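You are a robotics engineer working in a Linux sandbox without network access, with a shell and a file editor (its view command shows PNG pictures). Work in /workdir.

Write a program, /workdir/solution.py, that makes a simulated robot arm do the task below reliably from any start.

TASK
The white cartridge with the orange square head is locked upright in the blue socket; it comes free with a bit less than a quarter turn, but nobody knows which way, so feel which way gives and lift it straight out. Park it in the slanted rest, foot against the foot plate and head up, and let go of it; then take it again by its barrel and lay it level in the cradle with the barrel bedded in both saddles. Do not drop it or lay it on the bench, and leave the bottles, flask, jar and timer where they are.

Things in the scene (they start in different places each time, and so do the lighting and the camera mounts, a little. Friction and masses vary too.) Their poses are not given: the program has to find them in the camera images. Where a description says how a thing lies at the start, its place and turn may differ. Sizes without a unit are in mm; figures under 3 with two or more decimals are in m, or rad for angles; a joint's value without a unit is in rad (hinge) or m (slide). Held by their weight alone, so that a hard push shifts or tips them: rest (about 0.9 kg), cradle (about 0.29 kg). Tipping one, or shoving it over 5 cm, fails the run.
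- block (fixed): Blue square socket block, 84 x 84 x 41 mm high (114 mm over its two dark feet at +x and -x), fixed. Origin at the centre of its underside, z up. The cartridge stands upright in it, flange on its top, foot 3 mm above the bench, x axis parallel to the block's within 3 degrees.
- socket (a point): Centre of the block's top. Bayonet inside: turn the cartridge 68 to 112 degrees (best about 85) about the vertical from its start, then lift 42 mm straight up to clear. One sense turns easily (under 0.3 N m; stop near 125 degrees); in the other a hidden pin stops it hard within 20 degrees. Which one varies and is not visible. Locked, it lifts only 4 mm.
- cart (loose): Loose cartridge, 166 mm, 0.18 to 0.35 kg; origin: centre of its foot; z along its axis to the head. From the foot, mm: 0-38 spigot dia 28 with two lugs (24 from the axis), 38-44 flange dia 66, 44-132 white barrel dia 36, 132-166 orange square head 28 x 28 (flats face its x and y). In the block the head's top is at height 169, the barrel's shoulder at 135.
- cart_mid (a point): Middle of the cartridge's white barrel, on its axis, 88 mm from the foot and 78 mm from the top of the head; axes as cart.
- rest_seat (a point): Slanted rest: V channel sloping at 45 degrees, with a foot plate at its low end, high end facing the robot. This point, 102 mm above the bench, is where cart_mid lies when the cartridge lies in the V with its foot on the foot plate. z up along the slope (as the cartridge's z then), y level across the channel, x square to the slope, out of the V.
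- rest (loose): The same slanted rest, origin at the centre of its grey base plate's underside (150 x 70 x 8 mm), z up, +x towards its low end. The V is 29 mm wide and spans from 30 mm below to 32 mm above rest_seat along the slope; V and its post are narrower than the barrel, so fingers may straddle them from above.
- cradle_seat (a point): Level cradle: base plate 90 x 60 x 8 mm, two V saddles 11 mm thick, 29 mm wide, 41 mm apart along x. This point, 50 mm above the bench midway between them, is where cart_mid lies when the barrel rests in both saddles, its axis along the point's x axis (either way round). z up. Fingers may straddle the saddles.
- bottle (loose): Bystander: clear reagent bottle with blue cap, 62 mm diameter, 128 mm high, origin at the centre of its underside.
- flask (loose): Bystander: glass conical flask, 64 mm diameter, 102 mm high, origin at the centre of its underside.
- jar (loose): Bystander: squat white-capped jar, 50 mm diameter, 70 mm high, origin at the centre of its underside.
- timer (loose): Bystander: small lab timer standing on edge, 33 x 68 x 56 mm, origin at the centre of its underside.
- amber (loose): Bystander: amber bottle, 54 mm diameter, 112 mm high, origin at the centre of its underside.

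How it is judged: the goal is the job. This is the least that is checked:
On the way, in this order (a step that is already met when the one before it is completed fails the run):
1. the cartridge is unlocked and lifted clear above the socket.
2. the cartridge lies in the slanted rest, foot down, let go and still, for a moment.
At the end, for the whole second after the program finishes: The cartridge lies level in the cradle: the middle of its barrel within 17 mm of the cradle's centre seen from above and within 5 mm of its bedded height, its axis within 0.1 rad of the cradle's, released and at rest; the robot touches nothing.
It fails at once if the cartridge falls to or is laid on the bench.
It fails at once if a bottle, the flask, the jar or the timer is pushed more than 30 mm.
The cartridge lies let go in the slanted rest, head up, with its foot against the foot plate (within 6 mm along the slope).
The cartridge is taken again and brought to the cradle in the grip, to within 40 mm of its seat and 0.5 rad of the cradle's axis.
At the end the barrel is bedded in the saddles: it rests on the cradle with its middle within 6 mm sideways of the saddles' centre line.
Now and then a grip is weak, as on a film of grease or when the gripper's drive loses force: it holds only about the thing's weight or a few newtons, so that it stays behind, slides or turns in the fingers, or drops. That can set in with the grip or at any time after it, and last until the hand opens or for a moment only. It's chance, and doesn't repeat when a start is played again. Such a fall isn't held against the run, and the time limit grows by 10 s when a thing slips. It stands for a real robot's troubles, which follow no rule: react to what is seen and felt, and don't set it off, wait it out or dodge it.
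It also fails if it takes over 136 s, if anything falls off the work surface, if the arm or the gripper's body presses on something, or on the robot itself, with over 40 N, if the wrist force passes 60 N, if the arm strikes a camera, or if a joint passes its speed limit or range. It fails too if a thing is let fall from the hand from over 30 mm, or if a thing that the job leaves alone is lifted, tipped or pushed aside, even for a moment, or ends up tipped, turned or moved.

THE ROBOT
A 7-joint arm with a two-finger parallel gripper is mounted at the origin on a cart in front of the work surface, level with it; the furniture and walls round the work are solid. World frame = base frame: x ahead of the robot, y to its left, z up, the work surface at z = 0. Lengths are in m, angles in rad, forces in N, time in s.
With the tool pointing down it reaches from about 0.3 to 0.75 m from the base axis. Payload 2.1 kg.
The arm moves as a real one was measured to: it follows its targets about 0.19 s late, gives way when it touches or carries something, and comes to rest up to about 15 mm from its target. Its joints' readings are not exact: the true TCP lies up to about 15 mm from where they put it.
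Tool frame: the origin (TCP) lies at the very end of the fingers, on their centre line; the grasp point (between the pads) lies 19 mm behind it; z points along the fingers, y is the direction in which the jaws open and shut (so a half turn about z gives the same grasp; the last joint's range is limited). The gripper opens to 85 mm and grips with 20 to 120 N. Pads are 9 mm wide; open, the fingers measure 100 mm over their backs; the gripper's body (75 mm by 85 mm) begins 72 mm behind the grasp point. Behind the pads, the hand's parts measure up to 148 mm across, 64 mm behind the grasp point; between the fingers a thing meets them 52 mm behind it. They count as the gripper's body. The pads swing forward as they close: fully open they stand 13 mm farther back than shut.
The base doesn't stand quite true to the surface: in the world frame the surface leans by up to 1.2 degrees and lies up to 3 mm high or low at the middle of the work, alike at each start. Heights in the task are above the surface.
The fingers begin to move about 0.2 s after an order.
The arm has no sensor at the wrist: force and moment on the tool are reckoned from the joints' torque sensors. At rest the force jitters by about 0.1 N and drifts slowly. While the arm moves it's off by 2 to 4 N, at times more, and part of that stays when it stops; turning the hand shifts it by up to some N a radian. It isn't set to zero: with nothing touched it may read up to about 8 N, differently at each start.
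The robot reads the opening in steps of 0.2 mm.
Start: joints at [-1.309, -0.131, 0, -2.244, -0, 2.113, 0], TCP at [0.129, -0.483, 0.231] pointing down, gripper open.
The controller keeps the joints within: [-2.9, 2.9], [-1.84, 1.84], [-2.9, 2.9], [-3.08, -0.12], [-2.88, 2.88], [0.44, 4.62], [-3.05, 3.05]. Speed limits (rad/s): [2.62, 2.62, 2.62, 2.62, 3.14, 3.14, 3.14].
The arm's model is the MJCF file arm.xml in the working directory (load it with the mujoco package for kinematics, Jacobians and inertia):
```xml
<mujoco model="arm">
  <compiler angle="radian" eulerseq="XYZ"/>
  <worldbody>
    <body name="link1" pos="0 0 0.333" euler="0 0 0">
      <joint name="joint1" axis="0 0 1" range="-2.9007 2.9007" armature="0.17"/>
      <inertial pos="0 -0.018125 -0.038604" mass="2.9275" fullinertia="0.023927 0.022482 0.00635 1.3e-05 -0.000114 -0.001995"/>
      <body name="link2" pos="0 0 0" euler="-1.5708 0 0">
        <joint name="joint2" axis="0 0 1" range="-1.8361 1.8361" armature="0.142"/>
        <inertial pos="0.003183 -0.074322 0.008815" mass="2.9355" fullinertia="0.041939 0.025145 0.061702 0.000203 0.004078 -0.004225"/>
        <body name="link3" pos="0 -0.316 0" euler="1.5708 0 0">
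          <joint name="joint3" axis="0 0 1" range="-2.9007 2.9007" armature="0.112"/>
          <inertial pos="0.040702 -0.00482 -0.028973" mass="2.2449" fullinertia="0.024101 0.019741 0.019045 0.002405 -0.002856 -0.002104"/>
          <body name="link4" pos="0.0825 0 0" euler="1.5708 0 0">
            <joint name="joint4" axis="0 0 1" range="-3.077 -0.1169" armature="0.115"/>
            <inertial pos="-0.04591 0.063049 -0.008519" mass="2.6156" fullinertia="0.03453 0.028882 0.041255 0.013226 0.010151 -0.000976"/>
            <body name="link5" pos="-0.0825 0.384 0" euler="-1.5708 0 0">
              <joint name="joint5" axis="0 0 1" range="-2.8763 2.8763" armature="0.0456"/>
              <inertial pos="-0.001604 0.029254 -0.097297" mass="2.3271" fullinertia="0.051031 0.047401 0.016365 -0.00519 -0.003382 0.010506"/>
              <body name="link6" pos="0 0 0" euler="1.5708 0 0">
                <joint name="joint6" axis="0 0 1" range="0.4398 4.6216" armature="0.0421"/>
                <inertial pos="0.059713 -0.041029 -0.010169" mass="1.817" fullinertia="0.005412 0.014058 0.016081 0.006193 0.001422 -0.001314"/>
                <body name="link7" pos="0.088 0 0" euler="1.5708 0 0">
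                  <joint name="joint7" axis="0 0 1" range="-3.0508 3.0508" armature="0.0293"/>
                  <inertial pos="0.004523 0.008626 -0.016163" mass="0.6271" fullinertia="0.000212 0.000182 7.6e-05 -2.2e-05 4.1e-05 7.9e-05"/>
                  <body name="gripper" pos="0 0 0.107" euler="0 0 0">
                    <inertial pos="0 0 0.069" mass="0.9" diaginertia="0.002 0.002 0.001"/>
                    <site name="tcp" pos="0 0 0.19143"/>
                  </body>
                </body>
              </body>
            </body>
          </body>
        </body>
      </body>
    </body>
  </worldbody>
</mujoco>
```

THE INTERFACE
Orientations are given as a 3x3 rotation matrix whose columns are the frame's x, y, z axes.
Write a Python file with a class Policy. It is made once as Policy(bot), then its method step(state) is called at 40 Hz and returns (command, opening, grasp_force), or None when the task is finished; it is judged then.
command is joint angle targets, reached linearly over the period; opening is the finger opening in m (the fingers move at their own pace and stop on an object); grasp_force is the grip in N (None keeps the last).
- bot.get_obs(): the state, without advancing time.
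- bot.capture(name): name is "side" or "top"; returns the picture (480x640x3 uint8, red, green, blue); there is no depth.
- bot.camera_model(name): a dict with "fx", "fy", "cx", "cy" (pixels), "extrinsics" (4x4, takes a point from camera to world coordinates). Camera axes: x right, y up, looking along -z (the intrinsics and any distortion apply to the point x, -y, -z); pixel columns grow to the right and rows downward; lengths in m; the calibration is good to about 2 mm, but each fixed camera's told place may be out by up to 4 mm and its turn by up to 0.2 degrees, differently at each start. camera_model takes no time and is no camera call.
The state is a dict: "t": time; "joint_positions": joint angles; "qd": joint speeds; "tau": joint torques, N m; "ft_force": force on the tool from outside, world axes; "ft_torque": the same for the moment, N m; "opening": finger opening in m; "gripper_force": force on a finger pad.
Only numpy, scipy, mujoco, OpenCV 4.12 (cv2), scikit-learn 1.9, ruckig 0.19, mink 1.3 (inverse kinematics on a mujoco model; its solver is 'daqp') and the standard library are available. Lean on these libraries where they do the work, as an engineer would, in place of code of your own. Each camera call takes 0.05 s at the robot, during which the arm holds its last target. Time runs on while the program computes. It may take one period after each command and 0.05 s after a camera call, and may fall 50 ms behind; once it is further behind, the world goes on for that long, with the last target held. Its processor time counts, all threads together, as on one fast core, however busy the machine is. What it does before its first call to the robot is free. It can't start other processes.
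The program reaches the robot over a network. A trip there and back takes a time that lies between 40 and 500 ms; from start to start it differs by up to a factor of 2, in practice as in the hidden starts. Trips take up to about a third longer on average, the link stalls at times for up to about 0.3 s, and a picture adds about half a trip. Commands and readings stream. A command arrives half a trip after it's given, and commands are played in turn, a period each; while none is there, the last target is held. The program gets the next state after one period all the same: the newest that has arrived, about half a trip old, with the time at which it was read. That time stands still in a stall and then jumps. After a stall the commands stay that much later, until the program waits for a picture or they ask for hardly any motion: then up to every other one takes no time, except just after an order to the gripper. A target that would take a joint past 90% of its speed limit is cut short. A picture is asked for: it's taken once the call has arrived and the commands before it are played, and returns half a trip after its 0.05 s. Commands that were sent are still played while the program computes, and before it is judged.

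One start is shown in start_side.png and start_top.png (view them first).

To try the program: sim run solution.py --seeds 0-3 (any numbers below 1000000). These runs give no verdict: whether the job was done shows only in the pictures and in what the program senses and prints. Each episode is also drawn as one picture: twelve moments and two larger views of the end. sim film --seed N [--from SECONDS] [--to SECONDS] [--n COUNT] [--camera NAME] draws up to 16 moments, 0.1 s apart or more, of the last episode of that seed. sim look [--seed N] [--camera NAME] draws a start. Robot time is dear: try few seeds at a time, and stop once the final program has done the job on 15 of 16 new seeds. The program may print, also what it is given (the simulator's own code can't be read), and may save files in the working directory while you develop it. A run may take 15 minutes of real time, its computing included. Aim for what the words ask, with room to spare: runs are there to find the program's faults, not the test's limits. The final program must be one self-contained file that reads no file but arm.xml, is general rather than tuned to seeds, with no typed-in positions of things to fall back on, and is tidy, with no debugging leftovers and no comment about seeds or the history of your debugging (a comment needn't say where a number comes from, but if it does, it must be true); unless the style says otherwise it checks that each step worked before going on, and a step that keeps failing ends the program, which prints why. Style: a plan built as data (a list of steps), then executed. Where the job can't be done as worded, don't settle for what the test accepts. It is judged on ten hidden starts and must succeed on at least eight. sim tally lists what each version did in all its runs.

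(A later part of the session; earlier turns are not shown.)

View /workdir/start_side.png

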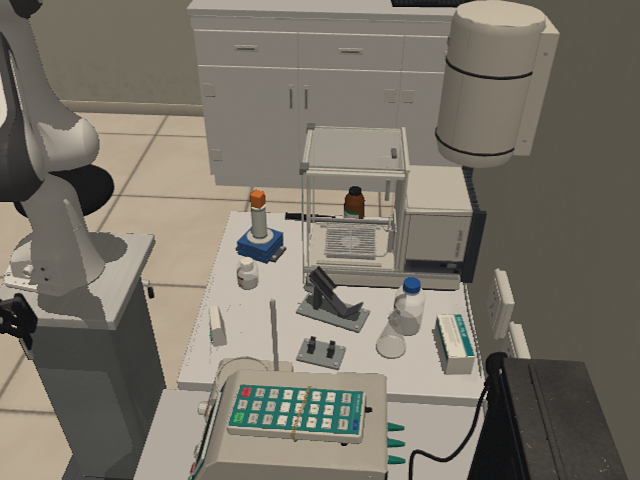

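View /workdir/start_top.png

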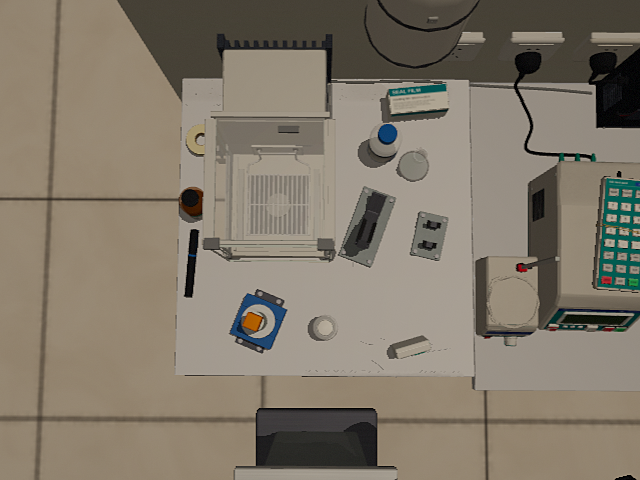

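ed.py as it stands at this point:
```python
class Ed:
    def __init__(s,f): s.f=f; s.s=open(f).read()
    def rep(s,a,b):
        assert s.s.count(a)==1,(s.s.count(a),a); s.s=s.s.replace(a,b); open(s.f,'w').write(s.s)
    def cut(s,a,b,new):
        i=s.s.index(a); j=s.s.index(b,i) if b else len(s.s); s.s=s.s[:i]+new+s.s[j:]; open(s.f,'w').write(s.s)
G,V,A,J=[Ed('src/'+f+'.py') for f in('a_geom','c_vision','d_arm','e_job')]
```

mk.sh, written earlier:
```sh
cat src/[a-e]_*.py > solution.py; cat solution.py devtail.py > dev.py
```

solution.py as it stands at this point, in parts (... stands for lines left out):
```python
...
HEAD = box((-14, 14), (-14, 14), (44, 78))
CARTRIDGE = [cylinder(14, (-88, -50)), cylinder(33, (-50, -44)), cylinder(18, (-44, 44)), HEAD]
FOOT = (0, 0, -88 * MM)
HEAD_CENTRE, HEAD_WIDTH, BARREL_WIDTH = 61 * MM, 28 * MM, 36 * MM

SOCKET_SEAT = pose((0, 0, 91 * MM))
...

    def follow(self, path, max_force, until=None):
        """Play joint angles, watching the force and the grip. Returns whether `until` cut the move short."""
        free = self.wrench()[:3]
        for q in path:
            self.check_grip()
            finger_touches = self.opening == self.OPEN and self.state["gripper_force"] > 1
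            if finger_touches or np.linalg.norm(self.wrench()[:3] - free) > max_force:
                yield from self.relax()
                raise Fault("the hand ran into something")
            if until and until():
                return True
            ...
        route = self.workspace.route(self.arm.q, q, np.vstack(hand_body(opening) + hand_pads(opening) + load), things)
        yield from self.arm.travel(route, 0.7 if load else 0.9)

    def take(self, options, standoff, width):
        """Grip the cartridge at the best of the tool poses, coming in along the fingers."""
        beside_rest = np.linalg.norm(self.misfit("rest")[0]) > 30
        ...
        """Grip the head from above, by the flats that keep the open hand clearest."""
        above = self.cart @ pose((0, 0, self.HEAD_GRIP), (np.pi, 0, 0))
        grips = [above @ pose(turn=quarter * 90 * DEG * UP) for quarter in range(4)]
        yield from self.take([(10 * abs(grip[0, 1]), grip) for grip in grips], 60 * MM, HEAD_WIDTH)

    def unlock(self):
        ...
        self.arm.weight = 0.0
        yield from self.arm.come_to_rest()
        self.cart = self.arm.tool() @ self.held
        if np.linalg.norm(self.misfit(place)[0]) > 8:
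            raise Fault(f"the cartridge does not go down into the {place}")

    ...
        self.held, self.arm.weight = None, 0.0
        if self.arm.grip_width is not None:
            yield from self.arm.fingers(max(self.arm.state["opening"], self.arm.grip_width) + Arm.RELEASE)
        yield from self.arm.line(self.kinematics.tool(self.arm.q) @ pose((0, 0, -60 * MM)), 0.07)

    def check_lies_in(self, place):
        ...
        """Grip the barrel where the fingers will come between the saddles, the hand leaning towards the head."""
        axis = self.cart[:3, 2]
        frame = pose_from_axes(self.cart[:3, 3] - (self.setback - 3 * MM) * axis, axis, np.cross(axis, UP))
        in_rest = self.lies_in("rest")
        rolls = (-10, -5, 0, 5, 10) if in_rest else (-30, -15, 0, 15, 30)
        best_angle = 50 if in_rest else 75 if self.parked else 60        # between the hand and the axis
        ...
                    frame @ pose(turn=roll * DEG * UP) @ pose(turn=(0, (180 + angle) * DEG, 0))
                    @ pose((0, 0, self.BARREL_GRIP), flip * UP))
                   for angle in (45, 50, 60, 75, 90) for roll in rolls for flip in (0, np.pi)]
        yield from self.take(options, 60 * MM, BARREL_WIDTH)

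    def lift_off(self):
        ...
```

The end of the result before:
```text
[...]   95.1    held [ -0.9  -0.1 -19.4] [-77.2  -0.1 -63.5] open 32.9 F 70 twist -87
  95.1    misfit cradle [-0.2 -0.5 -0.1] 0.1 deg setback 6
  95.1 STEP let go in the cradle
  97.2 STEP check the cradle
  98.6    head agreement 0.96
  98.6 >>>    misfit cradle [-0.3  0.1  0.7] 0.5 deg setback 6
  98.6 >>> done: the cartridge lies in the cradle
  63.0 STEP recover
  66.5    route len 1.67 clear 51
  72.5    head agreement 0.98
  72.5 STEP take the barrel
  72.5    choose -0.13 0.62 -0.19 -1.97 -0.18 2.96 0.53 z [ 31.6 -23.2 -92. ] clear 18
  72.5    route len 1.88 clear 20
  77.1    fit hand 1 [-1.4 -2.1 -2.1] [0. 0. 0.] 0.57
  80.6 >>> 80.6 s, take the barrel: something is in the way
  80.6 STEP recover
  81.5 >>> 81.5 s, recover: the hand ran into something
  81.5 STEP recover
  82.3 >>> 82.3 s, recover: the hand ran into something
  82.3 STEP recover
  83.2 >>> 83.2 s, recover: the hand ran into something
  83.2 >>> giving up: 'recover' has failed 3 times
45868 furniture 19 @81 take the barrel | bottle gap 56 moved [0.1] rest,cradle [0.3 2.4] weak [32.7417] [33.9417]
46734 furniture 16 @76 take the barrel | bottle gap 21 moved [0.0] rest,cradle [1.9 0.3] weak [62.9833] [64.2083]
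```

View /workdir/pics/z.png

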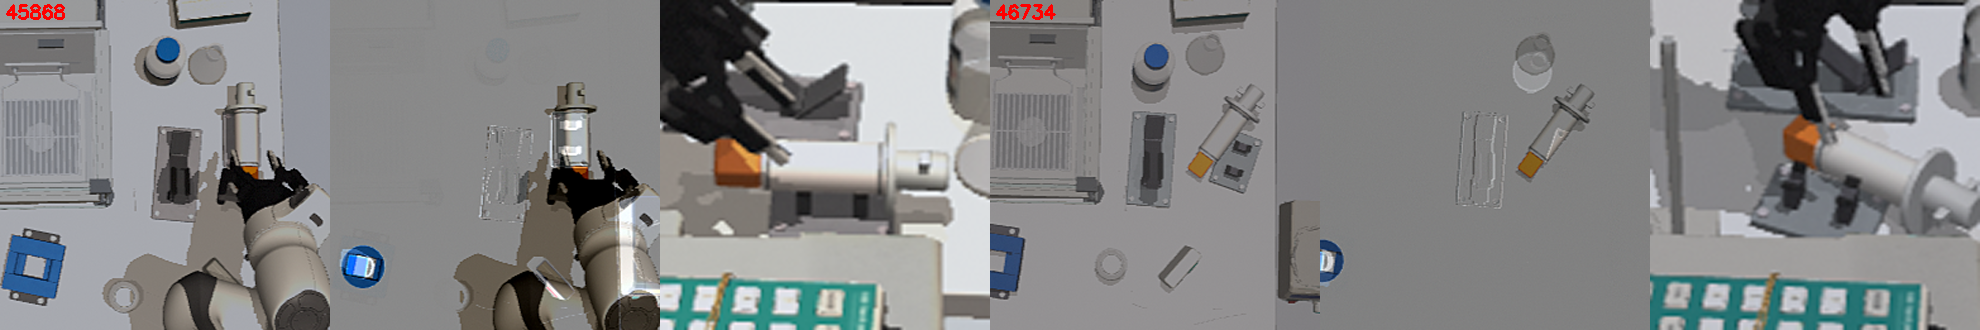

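```bash
cd /workdir; export OMP_NUM_THREADS=1; python - <<'E'
from ed import *
A.cut("        free = self.wrench()[:3]\n        for q in path","                yield from self.relax()\n                raise",'''        free = self.wrench()[:3]
        fingers_free = self.opening == self.OPEN and self.state["gripper_force"] < 0.1
        for q in path:
            self.check_grip()
            finger_touches = fingers_free and self.state["gripper_force"] > 1
            if finger_touches or np.linalg.norm(self.wrench()[:3] - free) > max_force:
''')
J.cut("        in_rest = self.lies_in","        yield from self.take(options, 60",'''        if self.lies_in("rest"):
            best_angle, rolls, slides = 50, (-10, -5, 0, 5, 10), [0]
        else:
            best_angle, rolls, slides = 75 if self.parked else 60, (-30, -15, 0, 15, 30), (0, -15, 15)
        fixed = [*self.workspace.obstacles, *bounding_boxes(REST, self.fixtures["rest"]),
                 *bounding_boxes(CRADLE, self.fixtures["cradle"])]
        swept = np.vstack([pad - back * MM * UP for pad in hand_pads(Arm.OPEN) for back in range(0, 50, 8)])
        options = []
        for angle, roll, slide in product((45, 50, 60, 75, 90), rolls, slides):
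            grip = (frame @ pose(slide * MM * UP, roll * DEG * UP) @ pose(turn=(0, (180 + angle) * DEG, 0))
                    @ pose(self.BARREL_GRIP * UP))
            if min(thing.distance(apply(grip, swept)).min() for thing in fixed) > 2 * MM:
                cost = abs(angle - best_angle) / 3 + abs(roll) / 2 + abs(slide)
                options += [(cost, grip), (cost, grip @ pose(turn=np.pi * UP))]
''')
J.rep("self.misfit(place)[0]) > 8","self.misfit(place)[0]) > 9")
J.rep("def take(self, options, standoff, width)","def take(self, options, width)");J.s=J.s.replace(", 60 * MM, HEAD_WIDTH",", HEAD_WIDTH").replace(", 60 * MM, BARREL_WIDTH",", BARREL_WIDTH").replace("standoff","self.STANDOFF")
J.rep("pose((0, 0, -60 * MM))","pose((0, 0, -self.STANDOFF))")
J.rep("    SLIP =","    STANDOFF = 60 * MM                   # how far behind a grip the hand arrives and withdraws\n    SLIP =")
E
sh mk.sh; python t4.py 4 9 | cut -c1-100; awk 'length>120{print FILENAME": "FNR}' solution.py; sed -n '/- the job$/,$p' solution.py
```

```bash
cd /workdir; export OMP_NUM_THREADS=1; sim run dev.py --seeds 100-107 | grep -v drawn | tee o; python audit.py $(grep -oP 'key \K\d+' o)
```

View /workdir/pics/z.png

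View /workdir/pics/p.png

```text
seed 4
  carry to the rest        6.4s clear 15 v 0.94 cpu 0.82 [ 0.22  0.15 -0.17 -2.54  0.72  3.52  1.18]
  set down in the rest     3.5s clear 15 v 0.20 cpu 0.00 [ 0.13  0.2  -0.1  -2.63  0.54  3.63  1.37]
seed 9
  carry to the rest        8.0s clear 32 v 0.65 cpu 0.57 [-0.74  0.25  0.22 -2.4  -0.46  3.44 -1.34]
  carry to the cradle      6.9s clear 16 v 0.68 cpu 1.06 [-1.54  0.86  1.09 -2.49 -0.46  3.29 -0.1 ]
solution.py: 798
# ---------------------------------------------------------------- the job

class Job:
    """What is known about the scene, and the actions that the plan is made of."""

    CART_WEIGHT = 2.6
    HEAD_GRIP = 52 * MM                  # from the middle of the barrel to the fingertips
    BARREL_GRIP = 13 * MM                # how far the fingertips reach past the barrel's axis
    STANDOFF = 60 * MM                   # how far behind a grip the hand arrives and withdraws
    SLIP = 10 * MM                       # a move of the foot, relative to the hand, that counts as a slip
    UNLOCKED = 87 * DEG
    PAST_PIN = 30 * DEG
    HAND_MIDDLE = (0, 0, -90 * MM)
    # Where the cartridge waits before it is set down, in the frame of its seat.
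    HOVER = {"rest": pose((38 * MM, 0, 7 * MM)), "cradle": pose((45 * MM, 0, 5 * MM))}

    def __init__(self, bot, kinematics, arm):
        self.bot, self.kinematics, self.arm = bot, kinematics, arm
        self.workspace = Workspace(kinematics)
        self.cameras = {name: Camera(bot.camera_model(name)) for name in ("top", "side")}
        self.lookout = arm.q.copy()
        self.fixtures = {}               # poses of the socket's block, the rest and the cradle
        self.setback = 0.0               # of the cartridge in the cradle, towards its head
        self.cart = None                 # its pose when last seen or let go
        self.held = None                 # its pose in the tool frame while it is gripped
        self.twist = 0.0                 # how far it has been turned in the socket
        self.sense = 1                   # the way that it is thought to unlock
        self.in_socket = True
        self.parked = False              # it has lain in the rest
        self.delivered = False           # it has been brought to the cradle in the grip

    @property
    def seats(self):
        """Where the cartridge belongs in each fixture."""
        local = {"socket": SOCKET_SEAT, "rest": REST_SEAT, "cradle": CRADLE_SEAT @ pose((0, 0, self.setback))}
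        return {place: T @ local[place] for place, T in self.fixtures.items()}

    # ---- helpers

    def pictures(self, names=("top", "side")):
        """Take pictures once the arm has stopped."""
        yield from self.arm.pause(0.4)
        return [Picture(self.cameras[name], self.capture(name)) for name in names]

    def capture(self, name):
        before = self.arm.state["t"]
        rgb = self.bot.capture(name)
        self.arm.sense(self.bot.get_obs())
        self.arm.delay += 0.3 * (np.clip(self.arm.state["t"] - before, 0.35, 1.2) - self.arm.delay)
        return rgb

    def look(self):
        """Take pictures with the cameras that can see the hand, and calibrate the arm on them."""
        tool = self.kinematics.tool(self.arm.q)
        pictures = yield from self.pictures([name for name, camera in self.cameras.items()
                                             if angle_between(-tool[:3, 2], camera.position - tool[:3, 3]) > 25 * DEG])
        self.kinematics.age()
        found = False
        for picture in pictures:
            tool = self.arm.tool()
            across = pose_from_axes((0, 0, 0), picture.camera.position - tool[:3, 3], (1, 0, 0))[:3, :2].T
            hand = fit(hand_body(self.arm.state["opening"]), tool, [picture], 8 * MM * across,
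                       screens=hulls(placed(tool, WRIST)), dark=True, blurs=(1.6, 0.8))
            if hand.score > 0.35:
                found |= self.kinematics.correct(self.arm.state["joint_positions"], self.HAND_MIDDLE,
                                                 apply(hand.pose, self.HAND_MIDDLE), across)
        if not found and self.held is None:
            raise Fault("the hand is not to be seen where it should be")
        return pictures

    def screens(self):
        """The parts of the robot that may hide the cartridge."""
        opening, balls = self.arm.state["opening"], self.kinematics.balls(self.arm.state["joint_positions"])
        round_part = unit(np.vstack([cylinder(1, (-1, 0, 1), sides=8), UP, -UP]))
        return hulls(placed(self.arm.tool(), WRIST + hand_body(opening) + hand_pads(opening))
                     + [ball[:3] + ball[3] * round_part for ball in balls])

    def look_at_load(self):
        """Measure how the cartridge sits in the hand. Returns how far its foot is from where it was expected.

        It can slide and pivot between the pads, but its axis stays in the plane midway between them.
        """
        pictures = yield from self.look()
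        self.arm.check_grip()
        tool, before = self.arm.tool(), self.held
        centred = pose_from_axes(before[:3, 3] * (1, 0, 1), before[:3, 2] * (1, 0, 1), before[:3, 1])
        pads = pose((0, 0, -self.BARREL_GRIP))
        pivots, shift, tilt = range(-56, 57, 8), (2.5, 0.4, 3), (0.3, 2)
        if self.in_socket:
            pivots, shift, tilt = [0], (0.3, 0.4, 4), (0.3, 0.3)
        slipped = [tool @ pads @ pose(turn=(0, pivot * DEG, 0)) @ relative(pads, centred) @ pose((0, 0, slide * MM))
                   for pivot in pivots for slide in (0, -10, -20)]
        guesses = [tool @ centred]
        guesses += [T for T in likeliest(CARTRIDGE, slipped, pictures)[:1] if not np.allclose(T, guesses[0])]
        cart = locate_cartridge(guesses, pictures, self.screens(), shift, tilt, tool[:3, 1])
        if cart is None:
            raise Fault("the cartridge is not to be seen in the hand")
        self.hold(cart)
        return np.linalg.norm(apply(self.held, FOOT) - apply(before, FOOT))

    def hold(self, cart):
        """Note the pose of the gripped cartridge."""
        self.held = relative(self.arm.tool(), cart)
        self.arm.weight_at = self.held[:3, 3]

    def tool_for(self, cart):
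        """The tool pose nearest to the present one that gives the held cartridge a place and an axis."""
        now = self.kinematics.tool(self.arm.q) @ self.held
        return pose_from_axes(cart[:3, 3], cart[:3, 2], now[:3, 1]) @ np.linalg.inv(self.held)

    def go(self, q):
        """Travel to joint angles by a clear route."""
        opening = max(self.arm.opening, self.arm.state["opening"])
        load = [] if self.held is None else placed(self.held, CARTRIDGE + [cylinder(18, (-22, 0, 22))])
        things = [] if load else bounding_boxes(CARTRIDGE, self.cart)
        route = self.workspace.route(self.arm.q, q, np.vstack(hand_body(opening) + hand_pads(opening) + load), things)
        yield from self.arm.travel(route, 0.7 if load else 0.9)

    def take(self, options, width):
        """Grip the cartridge at the best of the tool poses, coming in along the fingers."""
        beside_rest = np.linalg.norm(self.misfit("rest")[0]) > 30
        things = bounding_boxes(REST_FRAME, self.fixtures["rest"]) if beside_rest else []
        grip, q = self.workspace.choose(options, Arm.OPEN, things)
        before = grip @ pose((0, 0, -self.STANDOFF))
        self.arm.opening = Arm.OPEN
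        yield from self.go(self.kinematics.nearby(before, q))
        yield from self.look()
        yield from self.arm.line(grip @ pose((0, 0, -0.7 * self.STANDOFF)))
        yield from self.arm.line(grip)
        yield from self.arm.settle()
        yield from self.arm.grip(width)
        self.hold(self.cart)

    def lift(self, rise, speed):
        """Lift the cartridge a little and see that it comes along; if not, put it back and grip it afresh."""
        arm = self.arm
        start, held, width = self.kinematics.tool(arm.q), self.held, arm.grip_width
        for _ in range(4):
            arm.weight = self.CART_WEIGHT
            if not (yield from arm.line(shifted(start, rise), speed, until=arm.grip_is_weak)):
                if (yield from self.look_at_load()) < self.SLIP and not arm.grip_is_weak():
                    return
            print(f"{arm.state['t']:.1f} s: the grip is weak, gripping again")
            yield from arm.line(self.tool_for(start @ held), speed)
            arm.weight = 0.0
            yield from arm.come_to_rest()
            self.held = None
            yield from arm.fingers(width + Arm.RELEASE)
            yield from arm.line(start)
            yield from arm.settle()
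            yield from arm.grip(width)
            self.hold(start @ held)
        raise Fault("the grip does not hold the cartridge")

    def way_off(self):
        """The shift that frees the held cartridge. In the rest it isn't vertical, or the flange would catch the V."""
        rest = self.seats["rest"]
        if np.linalg.norm(difference(rest, self.arm.tool() @ self.held)[0]) < 25 * MM:
            return rest[:3, :3] @ self.HOVER["rest"][:3, 3]
        return 35 * MM * UP

    def releases(self, place):
        """Tool poses, with costs, that seat the held cartridge; they differ by a roll about its axis.

        The head is best held with one finger under it, the barrel with the jaws level.
        """
        seat, options = self.seats[place], []
        by_head = self.arm.grip_width == HEAD_WIDTH
        for roll in range(0, 360, 15 if by_head else 5):
            tool = seat @ pose(turn=roll * DEG * UP) @ np.linalg.inv(self.held)
            _, jaws_out, fingers_out = relative(seat, tool)[0, :3]
            slant = np.arcsin(min(1, abs(jaws_out))) / DEG
            if angle_between(tool[:3, 2], -UP) > 60 * DEG:
                continue
            if by_head:
                options.append(((90 - slant) / 10, tool))
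            elif fingers_out < 0 and slant < (16 if place == "rest" else 46):
                options.append((slant / 3, tool))
        return options

    def misfit(self, place):
        """Offset (mm) of the cartridge in the frame of a seat, and the angle between their axes."""
        offset = relative(self.seats[place], self.cart)
        return offset[:3, 3] / MM, angle_between(offset[:3, 2], UP)

    def lies_in(self, place):
        (out, aside, along), angle = self.misfit(place)
        if place == "socket":
            return np.hypot(out, aside) < 8 and abs(along) < 8 and angle < 8 * DEG
        along_ok = -5 < along < 3.5 if place == "rest" else abs(along + self.setback / MM) < 15
        return along_ok and abs(out) < 4.5 and abs(aside) < 5.5 and angle < 4.5 * DEG

    # ---- steps

    def survey(self):
        """Find the fixtures and the bottle while the arm is out of view."""
        top, side = yield from self.pictures()
        block, rest, cradle = locate_fixtures(top, side)
        self.workspace.obstacles.append(Obstacle((-57, -42, 0), (57, 42, 41), block))
        self.setback = 6 * MM
        for bottle in locate_bottles(top, block):
            self.workspace.obstacles.append(Obstacle((-31, -31, 0), (31, 31, 128), pose(bottle)))
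            ahead, aside, _ = relative(cradle, pose(bottle))[:3, 3]
            if ahead > 0 and abs(aside) < BOTTLE_RADIUS + 20 * MM:
                gap = ahead - BOTTLE_RADIUS + FOOT[2]
                self.setback = np.clip(14 * MM - gap, self.setback, 11 * MM)
        self.fixtures = {"socket": block, "rest": rest, "cradle": cradle}
        self.cart = self.seats["socket"]

    def show_hand(self):
        """Hold the hand, tilted so that both cameras see it, on the robot's side of the three fixtures."""
        x, y, _ = np.mean([seat[:3, 3] for seat in self.seats.values()], axis=0)
        options = [((abs(back - 60) + aside) / 10,
                    pose_from_axes((x - back * MM, y - aside * MM, 0.19), (0.55, 0, -0.83), (0, -1, 0)))
                   for back in (20, 40, 60, 80) for aside in (20, 50)]
        self.arm.opening = Arm.OPEN
        yield from self.go(self.workspace.choose(options, Arm.OPEN)[1])
        yield from self.look()

    def take_head(self):
        """Grip the head from above, by the flats that keep the open hand clearest."""
        above = self.cart @ pose((0, 0, self.HEAD_GRIP), (np.pi, 0, 0))
        grips = [above @ pose(turn=quarter * 90 * DEG * UP) for quarter in range(4)]
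        yield from self.take([(10 * abs(grip[0, 1]), grip) for grip in grips], HEAD_WIDTH)

    def unlock(self):
        """Feel for the way that gives, and turn the cartridge that way."""
        arm = self.arm
        untwisted = turned(arm.tool(), -self.twist * UP)
        planned = turned(self.kinematics.tool(arm.q), -self.twist * UP)

        def gives(goal, speed, max_rise):
            """Turn to a twist, unless the torque rises steeply. (Its reading drifts as the hand turns.)"""
            way, torques = np.sign(goal - self.twist), deque(maxlen=round(1 / PERIOD))

            def resists():
                self.twist = difference(untwisted, arm.tool())[1][2]
                torques.append(-way * arm.wrench()[5])
                return torques[-1] - min(torques) > max_rise

            if (yield from arm.line(turned(planned, goal * UP), turn_speed=speed, until=resists)):
                yield from arm.relax()
            yield from arm.come_to_rest()
            arm.check_grip()
            return not resists() and abs(goal - self.twist) < 4 * DEG

        for _ in range(2):
            if self.sense * self.twist < -5 * DEG:
                yield from gives(0, 35 * DEG, np.inf)
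            if self.sense * self.twist > self.PAST_PIN or (yield from gives(self.sense * self.PAST_PIN, 10 * DEG, 0.8)):
                break
            if arm.grip_is_weak():
                raise Fault("the grip is too weak to turn the cartridge")
            self.sense = -self.sense
        else:
            raise Fault("the cartridge turns neither way")
        yield from gives(self.sense * self.UNLOCKED, 35 * DEG, 1.5)
        if abs(self.sense * self.twist - self.UNLOCKED) > 10 * DEG:
            raise Fault(f"the cartridge stopped turning at {self.twist / DEG:.0f} degrees")

    def lift_out(self):
        """Lift straight up, checking while the spigot is still in the socket that the cartridge comes along."""
        start = self.kinematics.tool(self.arm.q)
        yield from self.lift(22 * MM * UP, 0.025)
        if self.arm.tool()[2, 3] < start[2, 3] + 12 * MM:
            raise Fault("the cartridge is still locked")
        yield from self.arm.line(shifted(start, 70 * MM * UP), 0.05)
        self.in_socket = False

    def carry(self, place):
        """Bring the cartridge over a seat and line it up; plan again if it has moved in the fingers."""
        seat = self.seats[place]
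        hover = seat @ self.HOVER[place]
        for _ in range(3):
            tool, q = self.workspace.choose(self.releases(place), self.arm.grip_width + Arm.RELEASE)
            yield from self.go(self.kinematics.nearby(hover @ relative(seat, tool), q))
            if (yield from self.look_at_load()) < self.SLIP:
                yield from self.arm.line(self.tool_for(hover))
                return
        raise Fault("the cartridge keeps moving in the fingers")

    def set_down(self, place, stops):
        """Lower the cartridge through stops (mm out of and along the seat); the last ones press it in lightly."""
        seat = self.seats[place]
        free, *touching = [self.tool_for(seat @ pose((out * MM, 0, along * MM))) for out, along in stops]
        yield from self.arm.line(free, 0.04, max_force=10)
        yield from self.arm.settle()
        self.delivered = place == "cradle"
        for tool in touching:
            yield from self.arm.line(tool, 0.015, max_force=10)
        self.arm.weight = 0.0
        yield from self.arm.come_to_rest()
        self.cart = self.arm.tool() @ self.held
        if np.linalg.norm(self.misfit(place)[0]) > 9:
            raise Fault(f"the cartridge does not go down into the {place}")

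    def let_go(self):
        """Open the fingers a little and draw them back."""
        yield from self.arm.relax()
        self.held, self.arm.weight = None, 0.0
        if self.arm.grip_width is not None:
            yield from self.arm.fingers(max(self.arm.state["opening"], self.arm.grip_width) + Arm.RELEASE)
        yield from self.arm.line(self.kinematics.tool(self.arm.q) @ pose((0, 0, -self.STANDOFF)), 0.07)

    def check_lies_in(self, place):
        """See that the cartridge, let go, lies properly in its seat."""
        pictures = yield from self.pictures()
        cart = locate_cartridge([self.seats[place], self.cart], pictures, self.screens(), (3, 3, 4), (2, 2))
        if cart is None:
            raise Fault(f"the cartridge is not to be seen in the {place}")
        self.cart = cart
        if not self.lies_in(place):
            raise Fault(f"the cartridge lies badly in the {place}, off by {np.round(self.misfit(place)[0])} mm")
        self.parked = True

    def take_barrel(self):
        """Grip the barrel where the fingers will come between the saddles, the hand leaning towards the head."""
        axis = self.cart[:3, 2]
        frame = pose_from_axes(self.cart[:3, 3] - (self.setback - 3 * MM) * axis, axis, np.cross(axis, UP))
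        if self.lies_in("rest"):
            best_angle, rolls, slides = 50, (-10, -5, 0, 5, 10), [0]
        else:
            best_angle, rolls, slides = 75 if self.parked else 60, (-30, -15, 0, 15, 30), (0, -15, 15)
        fixed = [*self.workspace.obstacles, *bounding_boxes(REST, self.fixtures["rest"]),
                 *bounding_boxes(CRADLE, self.fixtures["cradle"])]
        swept = np.vstack([pad - back * MM * UP for pad in hand_pads(Arm.OPEN) for back in range(0, 50, 8)])
        options = []
        for angle, roll, slide in product((45, 50, 60, 75, 90), rolls, slides):
            grip = (frame @ pose(slide * MM * UP, roll * DEG * UP) @ pose(turn=(0, (180 + angle) * DEG, 0))
                    @ pose(self.BARREL_GRIP * UP))
            if min(thing.distance(apply(grip, swept)).min() for thing in fixed) > 2 * MM:
                cost = abs(angle - best_angle) / 3 + abs(roll) / 2 + abs(slide)
                options += [(cost, grip), (cost, grip @ pose(turn=np.pi * UP))]
        yield from self.take(options, BARREL_WIDTH)

    def lift_off(self):
        """Raise the cartridge off what it lies on."""
        yield from self.lift(self.way_off(), 0.04)

    # ---- recovery

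    def recover(self):
        """Stop, find out where the cartridge is, and return the steps that are left to do from there."""
        if not self.fixtures:
            return PLAN
        yield from self.arm.come_to_rest()
        yield from self.arm.relax()
        if self.held is not None and self.arm.state["opening"] > HEAD_WIDTH - 6 * MM:
            if self.in_socket:
                yield from self.put_back()
            else:
                self.arm.weight = self.CART_WEIGHT
                yield from self.arm.line(shifted(self.arm.tool(), self.way_off()))
                steady = (yield from self.look_at_load()) < self.SLIP
                return LAY if steady and self.parked and self.releases("cradle") else PARK + PICK_UP + LAY
        yield from self.let_go()
        yield from self.find_cartridge()
        self.in_socket = self.lies_in("socket")
        self.parked = self.parked or self.lies_in("rest")
        if self.in_socket:
            seen = difference(self.seats["socket"], self.cart)[1][2]
            self.twist += (seen - self.twist + 45 * DEG) % (90 * DEG) - 45 * DEG
            return UNLOCK + PARK + PICK_UP + LAY
        if self.delivered and self.lies_in("cradle"):
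            return []
        if angle_between(self.cart[:3, 2], UP) < 25 * DEG:
            return PICK_UPRIGHT + PARK + PICK_UP + LAY
        return PICK_UP + LAY if self.parked else PICK_UP + PARK + PICK_UP + LAY

    def put_back(self):
        """Lower the cartridge, still in the socket, until its flange is on the block."""
        width, self.arm.grip_width, self.arm.weight = self.arm.grip_width, None, 0.0
        height = (self.arm.tool() @ self.held)[2, 3] - self.seats["socket"][2, 3]
        free = self.arm.wrench()[2]
        yield from self.arm.line(shifted(self.arm.tool(), -max(height, 0) * UP), 0.02, max_force=25,
                                 until=lambda: self.arm.wrench()[2] - free > 7)
        yield from self.arm.come_to_rest()
        self.arm.grip_width = width

    def find_cartridge(self):
        """Move the arm out of view, find the cartridge once it lies still, and see whether it moved a fixture."""
        yield from self.go(self.lookout)
        before = []
        for _ in range(5):
            pictures = yield from self.pictures()
            heads = find_heads(*pictures)
            if heads and before and np.linalg.norm(heads[0][0] - before[0][0]) < MM:
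                break
            before = heads
        cart = search_cartridge(*pictures)
        if cart is None:
            raise Fault("the cartridge is nowhere to be seen")
        self.cart = cart
        for place, solid in (("rest", REST), ("cradle", CRADLE)):
            self.fixtures[place] = fit(solid, self.fixtures[place], pictures, 5 * MM * np.eye(3)[:2], [4 * DEG * UP],
                                       hulls(placed(self.cart, CARTRIDGE))).pose


# ---------------------------------------------------------------- the plan

Step = namedtuple("Step", "name action arguments", defaults=[()])

SURVEY = [Step("survey the bench", Job.survey)]
UNLOCK = [Step("calibrate the hand", Job.show_hand),
          Step("take the head", Job.take_head),
          Step("unlock", Job.unlock),
          Step("lift out of the socket", Job.lift_out)]
PARK = [Step("carry to the rest", Job.carry, ("rest",)),
        Step("set down in the rest", Job.set_down, ("rest", [(9, 6), (4, -1), (0, -1)])),
        Step("let go in the rest", Job.let_go),
        Step("check the rest", Job.check_lies_in, ("rest",))]
PICK_UP = [Step("take the barrel", Job.take_barrel),
           Step("lift by the barrel", Job.lift_off)]
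LAY = [Step("carry to the cradle", Job.carry, ("cradle",)),
       Step("set down in the cradle", Job.set_down, ("cradle", [(14, 0), (-1, 0)])),
       Step("let go in the cradle", Job.let_go),
       Step("check the cradle", Job.check_lies_in, ("cradle",))]
PLAN = SURVEY + UNLOCK + PARK + PICK_UP + LAY

# Only used after a fault.
RECOVER = Step("recover", Job.recover)
PICK_UPRIGHT = [Step("take the head", Job.take_head),
                Step("lift by the head", Job.lift_off)]
MAX_FAULTS = 3


def execute(plan, job):
    """Run the steps in turn. A fault leads to RECOVER, whose result replaces the rest of the plan."""
    steps, faults = deque(plan), Counter()
    while steps:
        step = steps.popleft()
        try:
            result = yield from step.action(job, *step.arguments)
        except Fault as fault:
            print(f"{job.arm.state['t']:.1f} s, {step.name}: {fault}")
            faults[step.name] += 1
            if faults[step.name] >= MAX_FAULTS:
                print(f"giving up: '{step.name}' has failed {MAX_FAULTS} times")
                yield from job.arm.relax()
                return
            steps = deque([RECOVER])
        else:
            if step is RECOVER:
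                steps = deque(result)
    print("done: the cartridge lies in the cradle")


class Policy:
    def __init__(self, bot):
        kinematics = Kinematics()
        self.arm = Arm(kinematics, bot.get_obs())
        self.run = execute(PLAN, Job(bot, kinematics, self.arm))

    def step(self, state):
        self.arm.sense(state)
        try:
            next(self.run)
        except StopIteration:
            return None
        return self.arm.command()
```

```text
seed 100: ran (82.35 s, 6.45 s of it while the program computed)
  peaks (forces smoothed over 0.04 s; joint_speed as a share of its limit): {'wrist_N': 5.27, 'joint_speed': 0.34}
  printed:
       misfit rest [ 0.3  2.3 -0.8] 0.7 deg setback 6
       misfit cradle [1.3 0.7 0.7] 1.1 deg setback 6
    done: the cartridge lies in the cradle
    key 45098
seed 101: ran (76.17 s, 6.32 s of it while the program computed)
  peaks (forces smoothed over 0.04 s; joint_speed as a share of its limit): {'wrist_N': 5.73, 'joint_speed': 0.33}
  printed:
       misfit rest [ 1.6 -0.9  0.8] 1.0 deg setback 6
       misfit cradle [-0.3  0.8  1.9] 1.0 deg setback 6
    done: the cartridge lies in the cradle
    key 46379
seed 102: ran (68.99 s, 4.83 s of it while the program computed)
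  peaks (forces smoothed over 0.04 s; joint_speed as a share of its limit): {'wrist_N': 6.81, 'joint_speed': 0.32}
  printed:
       misfit rest [1.  0.5 0.4] 1.4 deg setback 11
       misfit cradle [-0.2  0.2  0.4] 0.8 deg setback 11
    done: the cartridge lies in the cradle
    key 48786
seed 103: ran (88.35 s, 6.89 s of it while the program computed)
  peaks (forces smoothed over 0.04 s; joint_speed as a share of its limit): {'wrist_N': 7.07, 'joint_speed': 0.34}
  printed:
       misfit rest [ 2.7 -0.9  1.5] 0.1 deg setback 6
    75.5 s, check the cradle: the cartridge lies badly in the cradle, off by [ 5. -1. -0.] mm
    done: the cartridge lies in the cradle
    key 46897
seed 104: ran (73.86 s, 3.96 s of it while the program computed)
  peaks (forces smoothed over 0.04 s; joint_speed as a share of its limit): {'wrist_N': 5.98, 'joint_speed': 0.36}
  printed:
    22.0 s: the grip is weak, gripping again
       misfit rest [ 0.7  1.  -0.5] 0.4 deg setback 6
       misfit cradle [0.9 0.8 1. ] 0.9 deg setback 6
    done: the cartridge lies in the cradle
    key 45803
seed 105: ran (54.11 s, 5.95 s of it while the program computed)
  peaks (forces smoothed over 0.04 s; joint_speed as a share of its limit): {'wrist_N': 5.15, 'joint_speed': 0.36}
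  printed:
       misfit rest [ 0.6  2.2 -0.1] 0.9 deg setback 6
    37.7 s, take the barrel: the hand has no room or no reach there
    44.8 s, take the barrel: the hand has no room or no reach there
    50.9 s, take the barrel: the hand has no room or no reach there
    giving up: 'take the barrel' has failed 3 times
    key 46824
seed 106: ran (64.87 s, 4.7 s of it while the program computed)
  peaks (forces smoothed over 0.04 s; joint_speed as a share of its limit): {'wrist_N': 4.79, 'joint_speed': 0.34}
  printed:
       misfit rest [ 0.3  0.8 -0.7] 0.1 deg setback 6
       misfit cradle [0.2 0.2 2. ] 1.0 deg setback 6
    done: the cartridge lies in the cradle
    key 44899
seed 107: ran (68.35 s, 4.91 s of it while the program computed)
  peaks (forces smoothed over 0.04 s; joint_speed as a share of its limit): {'wrist_N': 5.78, 'joint_speed': 0.33}
  printed:
       misfit rest [-0.1  1.3  1. ] 1.3 deg setback 6
       misfit cradle [-3.1  2.   3. ] 3.6 deg setback 6
    done: the cartridge lies in the cradle
    key 45954
8 run
45098 furniture 3 @60 take the barrel | bottle gap 42 moved [0.1] rest,cradle [2.1 0.1] weak [] []
46379 furniture 17 @58 take the barrel | bottle gap 51 moved [0.2] rest,cradle [0.5 1.1] weak [] []
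48786 furniture 19 @57 carry to the cradle | bottle gap 7 moved [0.1] rest,cradle [1.8 0.5] weak [] []
46897 furniture 22 @73 let go in the cradle | bottle gap 41 moved [0.1] rest,cradle [1.7 0.4] weak [] []
45803 furniture 20 @70 let go in the cradle | bottle gap 15 moved [0.2] rest,cradle [2.8 0.8] weak [14.4167] [24.125]
46824 furniture 18 @30 set down in the rest | bottle gap 52 moved [0.0] rest,cradle [0.4 0. ] weak [] []
44899 furniture 23 @19 unlock | bottle gap 43 moved [0.0] rest,cradle [1.5 1.1] weak [] []
45954 furniture 18 @55 carry to the cradle | bottle gap 35 moved [0.0] rest,cradle [1.3 0.3] weak [] []
```

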